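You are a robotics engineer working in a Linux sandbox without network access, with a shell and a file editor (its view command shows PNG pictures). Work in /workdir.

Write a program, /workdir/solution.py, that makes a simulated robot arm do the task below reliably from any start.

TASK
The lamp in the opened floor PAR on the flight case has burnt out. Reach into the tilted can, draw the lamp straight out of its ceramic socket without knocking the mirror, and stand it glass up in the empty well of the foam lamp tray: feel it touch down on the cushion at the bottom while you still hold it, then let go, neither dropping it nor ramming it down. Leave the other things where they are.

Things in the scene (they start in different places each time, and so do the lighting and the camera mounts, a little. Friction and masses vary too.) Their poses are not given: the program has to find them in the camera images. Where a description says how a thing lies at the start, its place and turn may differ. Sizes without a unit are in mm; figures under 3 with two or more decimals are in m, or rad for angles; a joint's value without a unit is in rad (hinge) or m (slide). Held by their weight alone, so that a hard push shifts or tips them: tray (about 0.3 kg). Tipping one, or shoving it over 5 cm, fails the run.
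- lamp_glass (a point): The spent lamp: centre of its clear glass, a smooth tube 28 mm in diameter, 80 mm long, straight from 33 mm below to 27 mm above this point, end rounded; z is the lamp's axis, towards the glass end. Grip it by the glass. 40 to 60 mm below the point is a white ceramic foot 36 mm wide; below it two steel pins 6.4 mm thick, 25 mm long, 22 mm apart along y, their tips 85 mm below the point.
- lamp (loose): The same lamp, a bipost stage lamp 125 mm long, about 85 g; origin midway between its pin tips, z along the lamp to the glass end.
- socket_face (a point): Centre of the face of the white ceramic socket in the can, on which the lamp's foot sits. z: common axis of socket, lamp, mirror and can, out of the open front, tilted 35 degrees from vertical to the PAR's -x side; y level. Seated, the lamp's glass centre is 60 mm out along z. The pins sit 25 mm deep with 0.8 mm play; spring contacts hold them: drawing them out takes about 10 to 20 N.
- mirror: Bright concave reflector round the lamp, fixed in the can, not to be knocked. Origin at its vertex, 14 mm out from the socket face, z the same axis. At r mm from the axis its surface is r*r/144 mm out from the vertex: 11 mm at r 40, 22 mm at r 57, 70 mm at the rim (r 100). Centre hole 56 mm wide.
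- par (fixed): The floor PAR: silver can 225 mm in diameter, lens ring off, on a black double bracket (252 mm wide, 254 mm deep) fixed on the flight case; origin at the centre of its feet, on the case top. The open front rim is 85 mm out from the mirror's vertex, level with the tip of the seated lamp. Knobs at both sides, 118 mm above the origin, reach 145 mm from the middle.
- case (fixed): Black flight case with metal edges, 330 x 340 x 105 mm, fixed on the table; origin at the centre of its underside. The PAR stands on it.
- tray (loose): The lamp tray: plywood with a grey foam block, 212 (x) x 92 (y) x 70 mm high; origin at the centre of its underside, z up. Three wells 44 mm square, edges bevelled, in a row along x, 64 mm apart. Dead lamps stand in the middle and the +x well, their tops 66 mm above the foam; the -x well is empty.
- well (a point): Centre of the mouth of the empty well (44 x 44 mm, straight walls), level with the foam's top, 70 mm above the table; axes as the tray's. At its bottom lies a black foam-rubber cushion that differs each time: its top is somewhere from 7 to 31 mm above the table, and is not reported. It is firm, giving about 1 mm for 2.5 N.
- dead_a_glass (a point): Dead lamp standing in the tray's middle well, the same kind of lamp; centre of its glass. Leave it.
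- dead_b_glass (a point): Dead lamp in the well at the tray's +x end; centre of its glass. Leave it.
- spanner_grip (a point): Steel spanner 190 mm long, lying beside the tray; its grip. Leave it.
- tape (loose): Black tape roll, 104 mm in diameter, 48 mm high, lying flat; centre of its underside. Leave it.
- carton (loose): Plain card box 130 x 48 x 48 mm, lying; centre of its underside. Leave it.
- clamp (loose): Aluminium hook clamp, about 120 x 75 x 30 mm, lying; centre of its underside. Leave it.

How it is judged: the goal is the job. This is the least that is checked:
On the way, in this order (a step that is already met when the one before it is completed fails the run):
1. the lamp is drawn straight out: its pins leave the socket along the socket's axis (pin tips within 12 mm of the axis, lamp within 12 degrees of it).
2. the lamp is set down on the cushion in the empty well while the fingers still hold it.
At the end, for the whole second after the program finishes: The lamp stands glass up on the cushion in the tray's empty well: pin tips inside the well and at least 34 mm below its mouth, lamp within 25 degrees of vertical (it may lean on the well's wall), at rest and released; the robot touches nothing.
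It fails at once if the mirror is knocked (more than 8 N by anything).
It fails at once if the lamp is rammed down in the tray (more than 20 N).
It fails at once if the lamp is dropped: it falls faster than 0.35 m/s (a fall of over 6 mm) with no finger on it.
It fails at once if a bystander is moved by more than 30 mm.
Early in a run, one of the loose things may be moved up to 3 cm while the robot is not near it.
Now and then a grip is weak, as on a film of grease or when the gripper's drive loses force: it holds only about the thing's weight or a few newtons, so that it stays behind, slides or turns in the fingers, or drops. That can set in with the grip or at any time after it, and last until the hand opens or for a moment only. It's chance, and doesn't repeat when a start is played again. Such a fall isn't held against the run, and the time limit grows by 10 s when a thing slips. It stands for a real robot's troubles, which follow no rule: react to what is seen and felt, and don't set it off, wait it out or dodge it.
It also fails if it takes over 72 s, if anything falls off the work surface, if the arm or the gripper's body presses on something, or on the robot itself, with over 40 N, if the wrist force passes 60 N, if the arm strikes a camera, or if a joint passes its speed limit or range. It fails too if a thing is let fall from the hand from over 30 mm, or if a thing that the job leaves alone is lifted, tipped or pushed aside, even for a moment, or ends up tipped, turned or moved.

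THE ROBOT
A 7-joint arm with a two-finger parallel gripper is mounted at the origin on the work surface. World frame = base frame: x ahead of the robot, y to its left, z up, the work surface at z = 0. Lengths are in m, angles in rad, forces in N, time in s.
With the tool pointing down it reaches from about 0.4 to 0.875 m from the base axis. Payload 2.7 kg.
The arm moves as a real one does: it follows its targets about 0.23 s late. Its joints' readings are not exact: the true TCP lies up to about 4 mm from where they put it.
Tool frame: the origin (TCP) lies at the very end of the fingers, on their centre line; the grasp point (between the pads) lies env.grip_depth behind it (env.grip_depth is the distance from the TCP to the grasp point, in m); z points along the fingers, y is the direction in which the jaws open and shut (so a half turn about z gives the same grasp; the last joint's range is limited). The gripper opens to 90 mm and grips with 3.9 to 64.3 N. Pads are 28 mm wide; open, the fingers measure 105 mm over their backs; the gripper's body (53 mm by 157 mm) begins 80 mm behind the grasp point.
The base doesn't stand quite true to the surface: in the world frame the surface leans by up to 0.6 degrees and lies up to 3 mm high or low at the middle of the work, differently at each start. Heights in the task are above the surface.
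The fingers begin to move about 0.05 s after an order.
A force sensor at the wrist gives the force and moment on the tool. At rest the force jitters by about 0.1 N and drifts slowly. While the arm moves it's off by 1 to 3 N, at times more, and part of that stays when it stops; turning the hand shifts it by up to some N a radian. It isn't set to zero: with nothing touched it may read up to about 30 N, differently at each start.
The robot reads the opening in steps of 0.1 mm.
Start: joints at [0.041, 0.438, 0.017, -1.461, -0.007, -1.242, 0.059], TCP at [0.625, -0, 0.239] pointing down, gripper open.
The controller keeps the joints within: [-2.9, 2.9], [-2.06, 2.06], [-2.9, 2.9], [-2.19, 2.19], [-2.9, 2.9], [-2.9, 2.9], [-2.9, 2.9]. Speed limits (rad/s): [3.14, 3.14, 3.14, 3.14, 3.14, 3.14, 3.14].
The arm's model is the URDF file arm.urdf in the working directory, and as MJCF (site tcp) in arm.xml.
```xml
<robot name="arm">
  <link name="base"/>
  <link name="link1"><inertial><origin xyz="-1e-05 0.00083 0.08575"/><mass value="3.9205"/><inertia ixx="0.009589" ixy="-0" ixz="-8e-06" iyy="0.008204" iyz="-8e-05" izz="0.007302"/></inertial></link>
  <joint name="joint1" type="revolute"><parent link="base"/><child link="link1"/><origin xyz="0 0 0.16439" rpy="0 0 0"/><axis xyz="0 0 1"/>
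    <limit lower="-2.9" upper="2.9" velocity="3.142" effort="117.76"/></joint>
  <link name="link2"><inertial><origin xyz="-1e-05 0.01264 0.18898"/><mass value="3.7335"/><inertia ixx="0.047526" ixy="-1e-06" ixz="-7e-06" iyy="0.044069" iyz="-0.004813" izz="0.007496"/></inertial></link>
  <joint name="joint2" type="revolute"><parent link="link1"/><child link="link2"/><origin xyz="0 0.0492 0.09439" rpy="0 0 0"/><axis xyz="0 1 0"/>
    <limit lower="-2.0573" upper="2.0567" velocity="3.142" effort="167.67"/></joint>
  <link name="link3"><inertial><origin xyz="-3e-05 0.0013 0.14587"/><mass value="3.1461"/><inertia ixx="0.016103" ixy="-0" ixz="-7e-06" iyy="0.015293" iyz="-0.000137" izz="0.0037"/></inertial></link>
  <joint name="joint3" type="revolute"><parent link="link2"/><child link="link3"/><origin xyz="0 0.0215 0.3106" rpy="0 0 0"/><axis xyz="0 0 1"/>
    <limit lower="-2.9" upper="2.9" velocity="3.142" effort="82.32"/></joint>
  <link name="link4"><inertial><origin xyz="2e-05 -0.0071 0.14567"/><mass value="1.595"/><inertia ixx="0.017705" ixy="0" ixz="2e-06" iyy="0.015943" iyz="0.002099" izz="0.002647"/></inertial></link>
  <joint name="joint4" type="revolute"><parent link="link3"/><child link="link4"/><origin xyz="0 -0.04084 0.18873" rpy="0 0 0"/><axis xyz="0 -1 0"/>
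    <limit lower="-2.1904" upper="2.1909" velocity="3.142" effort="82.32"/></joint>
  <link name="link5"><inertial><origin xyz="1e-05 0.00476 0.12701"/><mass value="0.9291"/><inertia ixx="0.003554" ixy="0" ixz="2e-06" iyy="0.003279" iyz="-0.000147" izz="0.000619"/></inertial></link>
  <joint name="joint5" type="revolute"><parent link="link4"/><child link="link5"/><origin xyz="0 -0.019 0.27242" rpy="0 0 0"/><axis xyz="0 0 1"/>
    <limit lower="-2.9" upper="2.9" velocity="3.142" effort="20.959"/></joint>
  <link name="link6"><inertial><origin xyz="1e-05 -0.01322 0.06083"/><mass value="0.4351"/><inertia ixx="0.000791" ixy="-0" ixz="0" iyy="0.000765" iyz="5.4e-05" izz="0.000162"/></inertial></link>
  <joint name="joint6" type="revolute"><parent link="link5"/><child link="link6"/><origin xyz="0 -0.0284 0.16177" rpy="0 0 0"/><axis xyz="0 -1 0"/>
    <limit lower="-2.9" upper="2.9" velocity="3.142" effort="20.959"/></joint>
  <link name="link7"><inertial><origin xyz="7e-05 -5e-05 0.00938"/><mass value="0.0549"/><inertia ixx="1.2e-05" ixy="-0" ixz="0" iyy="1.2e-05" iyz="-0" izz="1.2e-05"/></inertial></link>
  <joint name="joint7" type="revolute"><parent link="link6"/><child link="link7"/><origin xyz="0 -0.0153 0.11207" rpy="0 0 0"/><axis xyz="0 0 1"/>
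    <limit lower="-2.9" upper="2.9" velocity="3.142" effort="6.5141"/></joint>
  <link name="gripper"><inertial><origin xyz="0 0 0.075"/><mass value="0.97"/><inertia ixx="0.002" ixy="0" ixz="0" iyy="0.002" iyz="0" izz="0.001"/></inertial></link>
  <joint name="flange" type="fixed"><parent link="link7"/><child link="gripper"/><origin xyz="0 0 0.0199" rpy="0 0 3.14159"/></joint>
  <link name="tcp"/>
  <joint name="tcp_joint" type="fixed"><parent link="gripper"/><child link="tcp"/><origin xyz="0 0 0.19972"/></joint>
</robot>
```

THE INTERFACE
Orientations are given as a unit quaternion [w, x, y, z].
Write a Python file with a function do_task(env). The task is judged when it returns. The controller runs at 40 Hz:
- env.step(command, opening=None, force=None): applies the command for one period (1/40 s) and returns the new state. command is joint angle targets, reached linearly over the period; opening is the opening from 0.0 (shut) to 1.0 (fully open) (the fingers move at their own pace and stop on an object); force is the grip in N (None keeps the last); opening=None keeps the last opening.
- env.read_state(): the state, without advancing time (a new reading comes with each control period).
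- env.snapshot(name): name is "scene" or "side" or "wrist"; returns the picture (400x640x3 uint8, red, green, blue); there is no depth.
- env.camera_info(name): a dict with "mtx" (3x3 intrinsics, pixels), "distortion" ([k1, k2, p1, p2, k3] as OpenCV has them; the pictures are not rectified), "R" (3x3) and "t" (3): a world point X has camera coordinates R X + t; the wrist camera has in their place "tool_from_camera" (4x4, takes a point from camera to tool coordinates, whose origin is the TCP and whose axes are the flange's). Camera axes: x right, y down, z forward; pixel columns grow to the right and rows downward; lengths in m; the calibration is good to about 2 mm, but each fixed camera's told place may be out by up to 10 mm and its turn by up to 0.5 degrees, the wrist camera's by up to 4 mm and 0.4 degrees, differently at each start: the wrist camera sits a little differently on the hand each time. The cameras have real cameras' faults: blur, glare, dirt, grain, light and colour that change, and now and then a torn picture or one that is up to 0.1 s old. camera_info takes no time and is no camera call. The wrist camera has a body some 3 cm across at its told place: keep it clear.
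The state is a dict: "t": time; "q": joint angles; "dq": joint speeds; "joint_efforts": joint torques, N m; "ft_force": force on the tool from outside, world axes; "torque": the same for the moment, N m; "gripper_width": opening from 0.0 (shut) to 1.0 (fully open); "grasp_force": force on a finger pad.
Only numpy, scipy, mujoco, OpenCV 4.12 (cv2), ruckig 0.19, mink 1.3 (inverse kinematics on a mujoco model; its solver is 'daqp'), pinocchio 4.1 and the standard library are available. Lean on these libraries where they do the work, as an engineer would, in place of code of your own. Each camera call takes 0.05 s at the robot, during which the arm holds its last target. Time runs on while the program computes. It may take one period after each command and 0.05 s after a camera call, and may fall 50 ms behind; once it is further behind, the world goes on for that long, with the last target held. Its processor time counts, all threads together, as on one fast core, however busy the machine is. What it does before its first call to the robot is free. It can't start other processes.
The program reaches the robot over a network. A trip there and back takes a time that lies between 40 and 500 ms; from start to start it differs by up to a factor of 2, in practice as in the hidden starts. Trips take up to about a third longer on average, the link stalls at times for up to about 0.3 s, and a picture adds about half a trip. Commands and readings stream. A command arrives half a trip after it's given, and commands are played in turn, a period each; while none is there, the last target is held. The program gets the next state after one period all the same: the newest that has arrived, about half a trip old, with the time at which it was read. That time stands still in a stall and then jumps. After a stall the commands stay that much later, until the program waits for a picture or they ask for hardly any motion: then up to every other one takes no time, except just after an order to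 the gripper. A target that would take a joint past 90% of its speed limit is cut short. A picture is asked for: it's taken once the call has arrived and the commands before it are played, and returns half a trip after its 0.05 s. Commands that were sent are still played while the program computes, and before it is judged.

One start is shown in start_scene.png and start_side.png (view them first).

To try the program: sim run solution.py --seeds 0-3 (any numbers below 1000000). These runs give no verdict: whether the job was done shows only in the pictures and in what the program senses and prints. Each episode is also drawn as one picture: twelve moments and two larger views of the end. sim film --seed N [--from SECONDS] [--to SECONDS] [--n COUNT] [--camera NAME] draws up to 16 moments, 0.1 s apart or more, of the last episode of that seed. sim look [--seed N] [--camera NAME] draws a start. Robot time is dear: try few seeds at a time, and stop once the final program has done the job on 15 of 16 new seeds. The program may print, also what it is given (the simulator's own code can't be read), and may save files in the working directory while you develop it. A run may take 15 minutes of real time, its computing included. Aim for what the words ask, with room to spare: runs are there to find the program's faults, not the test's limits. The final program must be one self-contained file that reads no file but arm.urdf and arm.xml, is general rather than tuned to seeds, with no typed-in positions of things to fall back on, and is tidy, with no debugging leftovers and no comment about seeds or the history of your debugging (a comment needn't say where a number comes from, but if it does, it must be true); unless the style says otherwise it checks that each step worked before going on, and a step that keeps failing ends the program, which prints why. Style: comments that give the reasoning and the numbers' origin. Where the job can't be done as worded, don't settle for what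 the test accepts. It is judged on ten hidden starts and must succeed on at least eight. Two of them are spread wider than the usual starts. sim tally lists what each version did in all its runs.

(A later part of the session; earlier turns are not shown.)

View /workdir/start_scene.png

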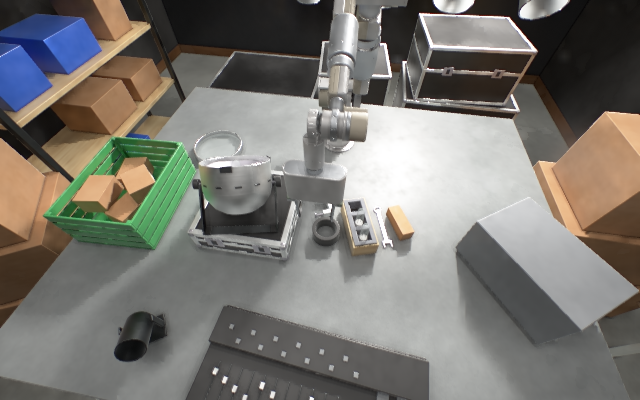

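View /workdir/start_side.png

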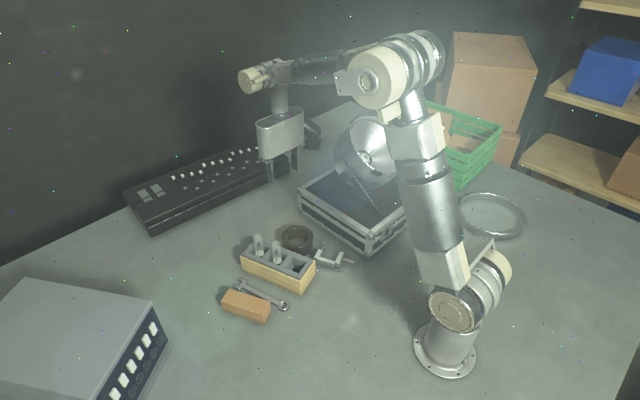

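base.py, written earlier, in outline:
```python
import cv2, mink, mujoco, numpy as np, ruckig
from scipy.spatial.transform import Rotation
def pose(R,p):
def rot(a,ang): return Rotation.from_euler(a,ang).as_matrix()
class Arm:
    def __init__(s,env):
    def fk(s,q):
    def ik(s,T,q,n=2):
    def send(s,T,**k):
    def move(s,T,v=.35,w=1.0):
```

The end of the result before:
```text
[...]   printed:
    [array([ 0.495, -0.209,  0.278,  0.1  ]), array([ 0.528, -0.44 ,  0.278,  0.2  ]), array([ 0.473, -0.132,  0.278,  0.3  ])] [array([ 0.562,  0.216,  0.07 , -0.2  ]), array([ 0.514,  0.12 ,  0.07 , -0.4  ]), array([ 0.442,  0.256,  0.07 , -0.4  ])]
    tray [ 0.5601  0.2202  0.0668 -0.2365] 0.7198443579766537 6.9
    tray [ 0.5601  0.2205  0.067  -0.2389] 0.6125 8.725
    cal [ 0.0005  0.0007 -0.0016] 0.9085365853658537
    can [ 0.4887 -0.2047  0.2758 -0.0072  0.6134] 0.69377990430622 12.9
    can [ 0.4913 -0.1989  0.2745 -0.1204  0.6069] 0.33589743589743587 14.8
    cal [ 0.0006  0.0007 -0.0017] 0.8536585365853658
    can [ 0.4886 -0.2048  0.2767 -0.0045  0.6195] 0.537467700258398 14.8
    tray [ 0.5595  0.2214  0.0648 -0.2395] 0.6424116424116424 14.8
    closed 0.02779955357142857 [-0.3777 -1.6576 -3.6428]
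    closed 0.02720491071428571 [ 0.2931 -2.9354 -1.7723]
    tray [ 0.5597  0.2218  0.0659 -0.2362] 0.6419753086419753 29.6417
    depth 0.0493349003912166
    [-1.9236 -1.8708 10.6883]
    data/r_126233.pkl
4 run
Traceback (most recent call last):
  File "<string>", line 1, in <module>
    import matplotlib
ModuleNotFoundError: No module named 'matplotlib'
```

```bash
cd /workdir; cat > tr.py <<'E'
import sys,pickle
from base import *
np.set_printoptions(precision=2,suppress=True,linewidth=200)
a=Arm(None);log,pics=pickle.load(open(f'data/r_{sys.argv[1]}.pkl','rb'))
for q,o,f,s in log[::int(sys.argv[4])]:
    if float(sys.argv[2])<s['t']<float(sys.argv[3]):
        T=a.fk(s['q'])
        if 'T0' not in dir(): T0=T;R=T[:3,:3];F0=s['ft_force'];M0=s['torque']
        print('%.2f'%s['t'],R.T@(a.fk(q)-T0)[:3,3]*1e3,R.T@(T-T0)[:3,3]*1e3,'F',R.T@(s['ft_force']-F0),'M',R.T@(s['torque']-M0),'w %.1f g %.1f'%(s['gripper_width']*90,s['grasp_force']))
E
python3 tr.py 131653 18 25.5 5; echo; python3 tr.py 126233 18 24.5 6; echo; python3 tr.py 126233 31 41 7
python3 -c "
import cv2,numpy as np,pickle,glob
D=[pickle.load(open(f,'rb'))[1] for f in sorted(glob.glob('data/r_*'))]
cv2.imwrite('m.png',np.vstack([np.hstack([cv2.resize(d[i][1][110:360,200:420,::-1],None,fx=1.6,fy=1.6) for i in (7,8,9,12,13)]) for d in D]))
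"
```

View /workdir/m.png

```text
18.27 [ 0.02 -0.    0.18] [0. 0. 0.] F [0. 0. 0.] M [0. 0. 0.] w 49.9 g 0.0
18.40 [ 0.02 -0.    0.18] [-0.04  0.03  0.1 ] F [-0.06  0.04  0.03] M [ 0.01 -0.01  0.  ] w 49.9 g 0.0
18.52 [ 0.02 -0.    0.18] [-0.09  0.01  0.13] F [-0.24 -0.04 -0.02] M [ 0.01 -0.01  0.  ] w 49.9 g 0.0
18.65 [ 0.02 -0.    0.18] [-0.1   0.04  0.2 ] F [-0.05 -0.01 -0.03] M [ 0.01  0.01 -0.  ] w 45.9 g 0.0
18.77 [ 0.02 -0.    0.18] [-0.1   0.05  0.2 ] F [-0.14  0.06 -0.1 ] M [0.02 0.01 0.01] w 32.1 g 0.1
18.90 [ 0.02 -0.    0.18] [ 0.17 -0.78  0.1 ] F [-0.94 -2.12 -6.53] M [ 0.55 -0.19  0.01] w 27.8 g 10.0
18.97 [ 0.02 -0.    0.18] [ 0.16 -0.76  0.12] F [-0.8  -2.26 -6.4 ] M [ 0.54 -0.16  0.01] w 27.8 g 10.0
19.15 [ 0.02 -0.    0.18] [ 0.17 -0.76  0.11] F [-0.87 -2.07 -6.56] M [ 0.54 -0.17  0.01] w 27.8 g 10.0
19.27 [ 0.02 -0.    0.18] [ 0.17 -0.79  0.1 ] F [-0.95 -1.97 -6.46] M [ 0.53 -0.19 -0.  ] w 27.8 g 10.0
19.40 [ 0.02 -0.    0.18] [ 0.18 -0.73  0.11] F [-0.75 -2.09 -6.51] M [ 0.54 -0.18  0.  ] w 27.8 g 10.0
19.52 [ 0.02 -0.    0.18] [ 0.15 -0.63  0.19] F [-0.36 -1.98  0.5 ] M [ 0.48 -0.09 -0.01] w 27.7 g 17.2
19.65 [ 0.02 -0.    0.18] [ 0.09 -0.65  0.2 ] F [-0.53 -1.97  0.56] M [ 0.48 -0.08  0.  ] w 27.7 g 17.3
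19.77 [ 0.02 -0.    0.18] [ 0.05 -0.56  0.19] F [-0.26 -2.78  0.71] M [ 0.68 -0.05 -0.01] w 27.7 g 17.3
19.90 [ 0.02 -0.    0.18] [ 0.03 -0.53  0.22] F [-0.43 -2.84  0.67] M [ 0.69 -0.06 -0.01] w 27.7 g 17.3
20.02 [ 0.02 -0.    0.18] [ 0.02 -0.51  0.21] F [-0.28 -2.87  0.55] M [ 0.69 -0.06 -0.01] w 27.7 g 17.3
20.15 [ 0.02 -0.    0.18] [ 0.05 -0.55  0.19] F [-0.39 -2.84  0.78] M [ 0.69 -0.05  0.  ] w 27.7 g 17.3
20.27 [ 0.02 -0.    0.18] [ 0.03 -0.56  0.21] F [-0.36 -2.82  0.68] M [ 0.68 -0.05  0.  ] w 27.7 g 17.3
20.62 [ 0.02 -0.   -0.3 ] [ 0.04 -0.55  0.18] F [-0.39 -2.79  0.72] M [ 0.7  -0.06 -0.  ] w 27.7 g 17.3
20.74 [ 0.02 -0.   -2.18] [ 0.06 -0.55  0.18] F [-0.42 -2.78  0.58] M [ 0.68 -0.05 -0.  ] w 27.7 g 17.3
20.87 [ 0.02 -0.   -4.05] [ 0.   -0.41  0.16] F [-0.32 -3.02  0.5 ] M [ 0.84 -0.02 -0.  ] w 27.7 g 17.3
20.99 [ 0.02 -0.01 -5.93] [-0.17  0.01  0.15] F [-0.21 -5.29 -0.28] M [ 1.33  0.   -0.01] w 27.7 g 17.3
21.12 [ 0.03 -0.01 -7.8 ] [-0.28  0.32  0.1 ] F [-0.01 -7.51 -0.63] M [1.86 0.04 0.  ] w 27.8 g 17.3
21.24 [ 0.03 -0.01 -9.68] [-0.16  0.86 -0.43] F [-0.73 -9.17  1.22] M [ 2.22 -0.06 -0.  ] w 27.9 g 17.3
21.37 [  0.03  -0.01 -11.55] [ 0.3   1.55 -1.94] F [-0.63 -9.74  1.02] M [ 2.47 -0.06  0.  ] w 28.1 g 17.3
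21.49 [  0.03  -0.01 -13.42] [ 0.76  2.13 -3.7 ] F [-0.22 -9.5   1.11] M [ 2.51 -0.03  0.02] w 28.2 g 17.3
21.62 [  0.03  -0.01 -15.3 ] [ 0.82  2.36 -5.5 ] F [-0.52 -9.48  0.88] M [ 2.44 -0.04 -0.  ] w 28.2 g 17.3
21.74 [  0.03  -0.01 -17.17] [ 1.04  2.89 -7.25] F [-0.2  -9.54  0.46] M [ 2.44 -0.03  0.02] w 28.4 g 17.3
21.87 [  0.03  -0.01 -19.05] [ 1.24  3.49 -8.98] F [-0.04 -8.71  0.63] M [ 2.41 -0.03  0.01] w 28.5 g 17.3
21.99 [  0.03  -0.01 -20.92] [  1.32   3.85 -10.83] F [ 0.09 -8.53  0.71] M [ 2.33 -0.01  0.02] w 28.5 g 17.3
22.12 [  0.03  -0.01 -22.8 ] [  1.3    4.2  -12.64] F [ 0.11 -8.32  0.34] M [2.22 0.   0.02] w 28.5 g 17.3
22.24 [  0.03  -0.01 -24.67] [  1.28   4.51 -14.45] F [-0.09 -7.77  0.72] M [ 2.05 -0.03  0.01] w 28.5 g 17.3
22.37 [  0.03  -0.01 -26.55] [  1.23   4.9  -16.26] F [ 0.18 -7.4   0.72] M [ 1.95 -0.    0.01] w 28.5 g 17.3
22.49 [  0.03  -0.01 -28.42] [  1.15   5.26 -18.03] F [-0.23 -7.11  0.63] M [ 1.88 -0.    0.03] w 28.5 g 17.3
22.62 [  0.03  -0.01 -30.3 ] [  1.13   5.62 -19.83] F [ 0.03 -6.71  0.85] M [1.88 0.01 0.02] w 28.5 g 17.3
22.74 [  0.03  -0.01 -32.17] [  0.98   5.8  -21.59] F [-0.05 -6.4   0.91] M [ 1.76  0.02 -0.  ] w 28.5 g 17.3
22.87 [  0.03  -0.01 -34.05] [  0.96   6.15 -23.47] F [-0.12 -6.6  -0.1 ] M [1.72 0.   0.  ] w 28.5 g 17.3
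22.99 [  0.03  -0.01 -34.82] [  0.9    6.21 -25.38] F [-0.37 -6.45 -0.08] M [1.68 0.02 0.01] w 28.4 g 17.3
23.12 [  0.03  -0.01 -34.82] [  0.77   6.56 -27.12] F [-0.14 -6.   -0.44] M [ 1.6   0.02 -0.  ] w 28.2 g 17.3
23.24 [  0.03  -0.01 -34.82] [  0.74   6.69 -28.43] F [-0.15 -6.08 -0.34] M [ 1.56  0.02 -0.  ] w 28.1 g 17.3
23.37 [  0.03  -0.01 -34.82] [  0.7    6.74 -28.9 ] F [ 0.1  -6.39 -0.58] M [1.55 0.03 0.01] w 28.1 g 17.3
23.49 [  0.03  -0.01 -34.82] [  0.64   6.78 -29.04] F [-0.   -6.12 -0.48] M [1.55 0.03 0.02] w 28.1 g 17.3
23.62 [  0.03  -0.01 -34.82] [  0.67   6.74 -29.11] F [ 0.03 -6.19 -0.34] M [1.54 0.04 0.01] w 28.1 g 17.3
23.74 [  0.03  -0.01 -34.82] [  0.66   6.75 -29.1 ] F [-0.04 -6.31 -0.47] M [1.55 0.02 0.02] w 28.1 g 17.3
23.87 [  0.03  -0.01 -34.82] [  0.63   6.77 -29.1 ] F [-0.01 -6.17 -0.43] M [1.54 0.03 0.01] w 28.1 g 17.3
23.99 [  0.03  -0.01 -34.82] [  0.64   6.76 -29.11] F [-0.11 -6.21 -0.38] M [1.53 0.03 0.  ] w 28.1 g 17.3
24.12 [  0.03  -0.01 -34.82] [  0.64   6.76 -29.11] F [ 0.01 -6.19 -0.4 ] M [1.54 0.03 0.02] w 28.1 g 17.3
24.24 [  0.03  -0.01 -34.82] [  0.65   6.8  -29.1 ] F [-0.03 -6.28 -0.42] M [1.55 0.03 0.02] w 28.1 g 17.3
24.37 [  0.03  -0.01 -34.82] [  0.62   6.78 -29.1 ] F [ 0.03 -6.23 -0.36] M [1.55 0.03 0.  ] w 28.1 g 17.3
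24.69 [  0.03  -0.01 -34.82] [  0.66   6.77 -29.13] F [ 0.06 -6.19 -0.5 ] M [1.55 0.04 0.01] w 28.1 g 17.3
24.82 [  0.03  -0.01 -36.39] [  0.6    6.75 -29.11] F [-0.04 -6.21 -0.41] M [1.55 0.04 0.02] w 28.1 g 17.3
24.94 [  0.03  -0.01 -45.76] [  0.68   6.77 -29.13] F [-0.   -6.23 -0.35] M [1.54 0.03 0.02] w 28.1 g 17.3
25.07 [  0.03  -0.01 -62.95] [  0.49   7.07 -29.92] F [-0.5  -6.61 -0.2 ] M [1.64 0.03 0.02] w 27.9 g 17.3
25.19 [  0.03  -0.02 -81.7 ] [ -0.25   7.68 -35.21] F [ 0.14 -6.18  0.88] M [1.42 0.05 0.  ] w 27.5 g 17.3
25.32 [   0.03   -0.02 -100.45] [ -1.17   8.58 -47.17] F [ -1.29  -3.57 -10.74] M [ 0.95 -0.02  0.02] w 23.0 g 18.0
25.44 [   0.04   -0.02 -119.2 ] [ -1.5   11.29 -63.47] F [-0.8   1.    1.01] M [-0.03  0.    0.01] w 3.1 g 0.0

18.28 [-0.01 -0.38  0.22] [0. 0. 0.] F [0. 0. 0.] M [0. 0. 0.] w 49.9 g 0.0
18.43 [-0.01 -0.38  0.22] [ 0.01 -0.02  0.05] F [ 0.14 -0.01 -0.06] M [ 0.01 -0.    0.  ] w 49.9 g 0.0
18.58 [-0.01 -0.38  0.22] [-0.07 -0.05  0.12] F [0.04 0.2  0.17] M [-0.    0.    0.01] w 49.9 g 0.0
18.73 [-0.01 -0.38  0.22] [-0.07 -0.02  0.13] F [ 0.18 -0.06  0.03] M [-0.   -0.    0.01] w 39.8 g 0.0
18.88 [-0.01 -0.38  0.22] [-0.1  -0.09  0.12] F [-0.3  -1.73 -3.28] M [ 0.46 -0.05 -0.01] w 27.8 g 10.0
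19.04 [-0.01 -0.38  0.22] [-0.09 -0.08  0.11] F [-0.31 -1.61 -3.8 ] M [ 0.48 -0.05 -0.  ] w 27.8 g 10.0
19.18 [-0.01 -0.38  0.22] [-0.08 -0.08  0.11] F [-0.32 -1.59 -3.83] M [ 0.48 -0.05  0.01] w 27.8 g 10.0
19.33 [-0.01 -0.38  0.22] [-0.08 -0.16  0.13] F [ 0.12 -2.67 -1.73] M [ 0.69  0.02 -0.02] w 27.2 g 50.0
19.48 [-0.01 -0.38  0.22] [-0.1  -0.19  0.16] F [ 0.35 -2.93 -1.86] M [ 0.73  0.07 -0.02] w 27.2 g 50.0
19.63 [-0.01 -0.38  0.22] [-0.08 -0.18  0.15] F [ 0.37 -2.97 -1.79] M [ 0.74  0.08 -0.02] w 27.2 g 50.0
20.01 [-0.01 -0.38  0.22] [-0.11 -0.19  0.15] F [ 0.43 -3.02 -1.83] M [ 0.75  0.07 -0.01] w 27.2 g 50.0
20.16 [-0.01 -0.38 -1.38] [-0.07 -0.18  0.14] F [ 0.34 -2.93 -1.79] M [ 0.74  0.06 -0.01] w 27.2 g 50.0
20.31 [-0.01 -0.38 -3.63] [-0.11 -0.18  0.15] F [ 0.4  -2.89 -1.97] M [ 0.73  0.08 -0.01] w 27.2 g 50.0
20.47 [-0.01 -0.38 -5.88] [-0.1  -0.16  0.14] F [ 0.35 -2.98 -1.81] M [ 0.73  0.07 -0.01] w 27.2 g 50.0
20.62 [-0.01 -0.37 -8.13] [-0.32 -0.65 -0.02] F [ 1.31 -0.08  7.68] M [-0.04  0.36  0.01] w 27.2 g 50.0
20.76 [ -0.01  -0.37 -10.38] [-0.4  -1.17 -2.34] F [-1.13  3.07  7.61] M [-0.77 -0.2   0.01] w 27.2 g 50.0
20.91 [ -0.01  -0.37 -12.63] [ 0.   -1.68 -5.45] F [-1.59  5.22  7.7 ] M [-1.48 -0.45  0.02] w 27.2 g 50.0
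21.07 [ -0.01  -0.37 -14.88] [ 0.48 -1.83 -7.79] F [-2.74  7.62  8.43] M [-2.12 -0.67  0.05] w 27.2 g 50.0
21.21 [ -0.    -0.37 -17.13] [ 0.7  -2.02 -9.65] F [-3.24  9.72  8.61] M [-2.73 -0.94  0.07] w 27.2 g 50.1
21.36 [ -0.    -0.37 -19.38] [  0.58  -2.02 -11.92] F [-2.98  8.77  8.09] M [-2.53 -0.76  0.04] w 27.2 g 50.1
21.51 [ -0.    -0.37 -21.63] [  0.64  -1.91 -14.3 ] F [-2.26  8.59  6.39] M [-2.52 -0.64  0.05] w 27.2 g 50.1
21.66 [ -0.    -0.37 -23.88] [  0.51  -2.07 -16.74] F [-3.01  8.71  2.44] M [-2.38 -0.73  0.04] w 27.2 g 50.1
21.81 [ -0.    -0.36 -26.13] [  0.51  -2.04 -19.2 ] F [-2.25  8.02  2.48] M [-2.29 -0.68  0.04] w 27.2 g 50.1
21.96 [ -0.    -0.36 -28.38] [  0.39  -2.13 -21.42] F [-2.51  7.85  2.55] M [-2.28 -0.63  0.04] w 27.2 g 50.1
22.11 [ -0.    -0.36 -30.63] [  0.32  -2.2  -23.63] F [-1.91  8.12  2.93] M [-2.27 -0.51  0.03] w 27.2 g 50.1
22.26 [ -0.    -0.36 -32.88] [ -0.56  -4.91 -25.8 ] F [-0.04 -1.27  0.63] M [ 0.11 -0.05  0.01] w 27.2 g 50.0
22.41 [ -0.    -0.36 -34.77] [ -0.34  -5.25 -28.12] F [-0.74 -0.15  0.38] M [-0.02 -0.13 -0.  ] w 27.2 g 50.0
22.56 [ -0.    -0.36 -34.78] [ -1.44  -3.15 -30.98] F [-0.65  0.05  0.76] M [ 0.01 -0.12 -0.  ] w 27.2 g 50.0
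22.71 [ -0.    -0.36 -34.78] [ -2.04  -1.9  -33.14] F [-0.48  0.03  0.52] M [-0.   -0.12 -0.  ] w 27.2 g 50.0
22.86 [ -0.    -0.36 -34.78] [ -1.    -0.96 -34.2 ] F [-0.58 -0.07  1.05] M [ 0.   -0.12  0.  ] w 27.2 g 50.0
23.23 [  0.    -0.36 -35.12] [ -0.16  -0.41 -34.7 ] F [-0.38 -0.33  0.97] M [ 0.01 -0.12  0.01] w 27.2 g 50.0
23.39 [  0.    -0.36 -43.09] [ -0.09  -0.35 -34.74] F [-0.32 -0.16  0.95] M [ 0.   -0.12  0.  ] w 27.2 g 50.0
23.54 [  0.01  -0.35 -62.9 ] [ -0.09  -0.69 -35.58] F [-0.42 -0.23  1.43] M [ 0.01 -0.12  0.  ] w 27.2 g 50.0
23.68 [  0.01  -0.33 -85.4 ] [ -0.47  -0.64 -41.97] F [-0.74  0.16  1.2 ] M [ 0.   -0.13  0.  ] w 27.2 g 50.0
23.83 [   0.02   -0.32 -107.9 ] [ -0.11  -0.34 -58.25] F [-0.26 -0.95  1.35] M [ 0.01 -0.12 -0.  ] w 27.2 g 50.0
23.99 [   0.02   -0.31 -130.4 ] [  0.49  -0.17 -80.63] F [-0.93  0.35  0.9 ] M [ 0.   -0.12  0.01] w 27.2 g 50.0
24.13 [   0.03   -0.3  -150.63] [   0.65   -0.12 -101.59] F [-0.82 -0.35  0.42] M [ 0.03 -0.12 -0.  ] w 27.2 g 50.0
24.29 [   0.03   -0.3  -159.32] [   0.64   -0.08 -125.2 ] F [-0.62 -0.15  0.5 ] M [-0.   -0.13  0.  ] w 27.2 g 50.0
24.43 [   0.06   -0.3  -159.82] [   0.84    0.05 -144.18] F [-0.96  0.65 -0.43] M [ 0.01 -0.13  0.01] w 27.2 g 50.0

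31.09 [ 0.12 -1.    6.2 ] [0. 0. 0.] F [0. 0. 0.] M [0. 0. 0.] w 27.2 g 50.0
31.27 [ 0.13 -1.    8.82] [-0.27 -1.49  3.45] F [-0.23 -0.06 -0.34] M [ 0.01 -0.01 -0.01] w 27.2 g 50.0
31.45 [ 0.13 -1.01 11.45] [-0.36 -1.72  6.18] F [ 0.05  0.13 -0.44] M [ 0.01  0.   -0.  ] w 27.2 g 50.0
31.62 [ 0.13 -1.01 14.07] [-0.48 -1.75  8.94] F [-0.24 -0.04 -0.41] M [-0.   -0.01 -0.01] w 27.2 g 50.0
31.80 [ 0.13 -1.02 16.7 ] [-0.53 -1.82 11.62] F [-0.31  0.18 -0.35] M [ 0.01  0.01 -0.02] w 27.2 g 50.0
31.97 [ 0.14 -1.02 19.32] [-0.58 -1.85 14.15] F [-0.13  0.13 -0.24] M [ 0.02  0.   -0.02] w 27.2 g 50.0
32.14 [ 0.14 -1.03 21.95] [-0.21 -1.38 16.8 ] F [-0.15  0.31 -0.61] M [ 0.01  0.   -0.01] w 27.2 g 50.0
32.32 [ 0.14 -1.03 24.57] [-0.   -1.1  19.43] F [-0.15  0.13 -0.23] M [ 0.  0. -0.] w 27.2 g 50.0
32.49 [ 0.15 -1.04 27.2 ] [ 0.05 -1.08 22.04] F [-0.11  0.49 -0.3 ] M [ 0.02 -0.02 -0.02] w 27.2 g 50.0
32.67 [ 0.15 -1.04 29.82] [ 0.05 -1.07 24.66] F [-0.14  0.25 -0.62] M [ 0.02  0.01 -0.01] w 27.2 g 50.0
32.84 [ 0.15 -1.05 32.45] [ 0.05 -1.13 27.27] F [-0.38  0.02 -0.62] M [ 0.01 -0.   -0.  ] w 27.2 g 50.0
33.02 [ 0.16 -1.05 35.07] [ 0.04 -1.07 29.92] F [-0.49  0.09 -0.67] M [ 0.02 -0.   -0.02] w 27.2 g 50.0
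33.20 [ 0.16 -1.06 37.7 ] [ 0.05 -1.1  32.64] F [-0.53  0.02 -0.42] M [-0.   -0.01 -0.01] w 27.2 g 50.0
33.37 [ 0.16 -1.06 40.32] [ 0.04 -1.12 35.17] F [ 0.04  0.24 -0.57] M [ 0.01 -0.01 -0.02] w 27.2 g 50.0
33.55 [ 0.16 -1.06 42.95] [ 0.07 -1.19 37.89] F [ 0.09  0.38 -0.75] M [ 0.01 -0.02 -0.01] w 27.2 g 50.0
33.73 [ 0.17 -1.07 43.47] [-0.08 -1.49 40.55] F [ 0.08 -0.17 -0.25] M [ 0.    0.01 -0.03] w 27.2 g 50.0
33.90 [ 0.17 -1.07 43.47] [-0.16 -1.4  42.74] F [-0.31 -0.08 -0.27] M [ 0.   -0.01 -0.01] w 27.2 g 50.0
34.07 [ 0.17 -1.07 43.47] [-0.1  -1.5  43.31] F [-0.2  0.1 -0.4] M [0.01 0.   0.  ] w 27.2 g 50.0
34.25 [ 0.17 -1.07 43.6 ] [-0.07 -1.5  43.42] F [-0.2  -0.05 -0.3 ] M [ 0.02  0.01 -0.02] w 27.2 g 50.0
34.42 [ 0.17 -1.07 44.45] [-0.09 -1.51 43.46] F [-0.35 -0.03 -0.49] M [ 0.01 -0.01 -0.  ] w 27.2 g 50.0
34.59 [ 0.17 -1.07 45.33] [-0.08 -1.54 43.77] F [-0.17 -0.03 -0.26] M [ 0.02 -0.01 -0.01] w 27.2 g 50.0
34.77 [ 0.17 -1.07 46.2 ] [-0.12 -1.47 44.59] F [-0.05  0.02 -0.24] M [ 0.02  0.   -0.02] w 27.2 g 50.0
34.95 [ 0.17 -1.07 47.08] [-0.08 -1.45 45.46] F [-0.03 -0.19 -0.34] M [ 0.01  0.01 -0.01] w 27.2 g 50.0
35.12 [ 0.17 -1.07 47.95] [-0.1  -1.5  46.28] F [-0.08  0.14 -0.38] M [ 0.   -0.01 -0.02] w 27.2 g 50.0
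35.30 [ 0.17 -1.08 48.83] [-0.14 -1.5  47.17] F [-0.29  0.01 -0.53] M [ 0.01 -0.01 -0.02] w 27.2 g 50.0
35.48 [ 0.17 -1.08 49.7 ] [-0.09 -1.49 48.04] F [-0.34 -0.05 -0.61] M [ 0.03 -0.02 -0.01] w 27.2 g 50.0
35.64 [ 0.17 -1.08 50.58] [ 0.2  -1.14 48.87] F [-0.17  0.04 -0.41] M [-0.01 -0.   -0.01] w 27.2 g 50.0
35.83 [ 0.17 -1.08 51.45] [ 0.18 -1.16 49.81] F [ 0.01  0.02 -0.71] M [ 0.02 -0.   -0.02] w 27.2 g 50.0
35.99 [ 0.18 -1.08 52.33] [ 0.15 -1.13 50.65] F [-0.13  0.14 -0.63] M [ 0.01 -0.01 -0.02] w 27.2 g 50.0
36.17 [ 0.18 -1.08 53.2 ] [ 0.16 -1.17 51.51] F [-0.36  0.07 -0.35] M [ 0.01 -0.01  0.  ] w 27.2 g 50.0
36.34 [ 0.18 -1.08 54.08] [ 0.16 -1.15 52.39] F [-0.45 -0.02 -0.5 ] M [ 0.   -0.   -0.02] w 27.2 g 50.0
36.52 [ 0.18 -1.09 54.95] [ 0.17 -1.17 53.24] F [-0.38  0.08 -0.49] M [ 0.01 -0.02 -0.  ] w 27.2 g 50.0
36.69 [ 0.18 -1.09 55.83] [ 0.19 -1.17 54.11] F [-0.51 -0.04 -0.32] M [ 0.   -0.01 -0.  ] w 27.2 g 50.0
36.87 [ 0.18 -1.09 56.7 ] [ 0.16 -1.16 55.02] F [-0.51  0.1  -0.49] M [-0.01 -0.   -0.02] w 27.2 g 50.0
37.04 [ 0.18 -1.09 57.58] [ 0.17 -1.16 55.89] F [-0.11  0.05 -0.52] M [ 0.   -0.01 -0.01] w 27.2 g 50.0
37.23 [ 0.18 -1.09 58.45] [ 0.19 -1.19 56.77] F [-0.24 -0.12 -0.31] M [ 0.02 -0.   -0.01] w 27.2 g 50.0
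37.39 [ 0.18 -1.09 59.33] [ 0.5  -0.67 57.59] F [ 0.14 -0.1  -0.78] M [ 0.   -0.02  0.  ] w 27.2 g 50.0
37.58 [ 0.18 -1.1  60.2 ] [ 0.64 -0.5  58.48] F [-0.01 -0.01 -0.62] M [ 0.01 -0.   -0.03] w 27.2 g 50.0
37.74 [ 0.19 -1.1  61.08] [ 0.63 -0.51 59.3 ] F [-0.    0.13 -0.45] M [ 0.01 -0.01 -0.02] w 27.2 g 50.0
37.92 [ 0.19 -1.1  61.95] [ 0.66 -0.47 60.18] F [-0.14 -0.03 -0.3 ] M [ 0.01  0.01 -0.02] w 27.2 g 50.0
38.09 [ 0.19 -1.1  62.83] [ 0.62 -0.52 61.08] F [-0.12  0.11 -0.47] M [ 0.01 -0.01 -0.02] w 27.2 g 50.0
38.27 [ 0.19 -1.1  63.7 ] [ 0.65 -0.48 61.92] F [-0.28  0.42 -0.42] M [ 0.    0.01 -0.01] w 27.2 g 50.0
38.45 [ 0.19 -1.1  64.58] [ 0.69 -0.51 62.7 ] F [-0.51  0.45 -1.91] M [-0.05 -0.06 -0.01] w 27.2 g 50.0
38.62 [ 0.19 -1.1  63.34] [ 0.82 -0.6  62.94] F [-1.09  1.85 -8.21] M [-0.37 -0.3  -0.02] w 27.2 g 50.0
38.79 [ 0.19 -1.1  62.81] [ 0.91 -0.66 63.  ] F [ -1.61   2.31 -11.  ] M [-0.55 -0.42 -0.02] w 27.2 g 50.0
39.20 [ 0.19 -1.1  62.81] [ 0.9  -0.64 63.02] F [ -1.59   2.33 -11.01] M [-0.55 -0.42 -0.02] w 27.2 g 50.0
39.38 [ 0.19 -1.1  62.81] [ 0.92 -0.63 63.01] F [ -1.74   2.27 -11.12] M [-0.56 -0.41 -0.02] w 27.2 g 50.0
39.56 [ 0.19 -1.1  62.81] [ 0.84 -0.61 63.17] F [-0.05  0.36 -1.75] M [-0.01  0.02 -0.01] w 38.4 g 0.0
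39.73 [ 0.19 -1.1  62.81] [ 0.8  -0.62 63.21] F [-0.34  0.22 -1.72] M [ 0.01  0.01 -0.01] w 54.0 g 0.0
39.91 [ 0.19 -1.1  62.81] [ 0.81 -0.61 63.19] F [-0.32  0.21 -1.53] M [ 0.01  0.01 -0.  ] w 55.0 g 0.0
40.08 [ 0.19 -1.1  62.79] [ 0.6  -0.84 63.19] F [-0.17  0.05 -1.45] M [ 0.02 -0.01 -0.01] w 55.0 g 0.0
40.25 [ 0.18 -1.08 53.97] [ 0.45 -1.05 63.2 ] F [-0.3   0.26 -1.49] M [ 0.02  0.   -0.01] w 55.0 g 0.0
40.43 [ 0.16 -1.05 36.49] [-0.08 -0.61 63.19] F [-0.17  0.04 -1.19] M [ 0.01  0.02 -0.02] w 55.0 g 0.0
40.60 [ 0.14 -1.02 18.99] [-3.29  2.28 56.9 ] F [-1.57  1.06 -0.55] M [ 0.   -0.02 -0.01] w 55.0 g 0.0
40.78 [ 0.12 -0.99  1.49] [-0.72  0.03 36.68] F [-0.35 -0.4  -1.95] M [ 0.04  0.01 -0.02] w 55.0 g 0.0
40.95 [  0.1   -0.96 -16.01] [ 0.01 -0.65 18.82] F [ 0.65 -0.21 -1.53] M [ 0.01 -0.   -0.02] w 55.0 g 0.0
```

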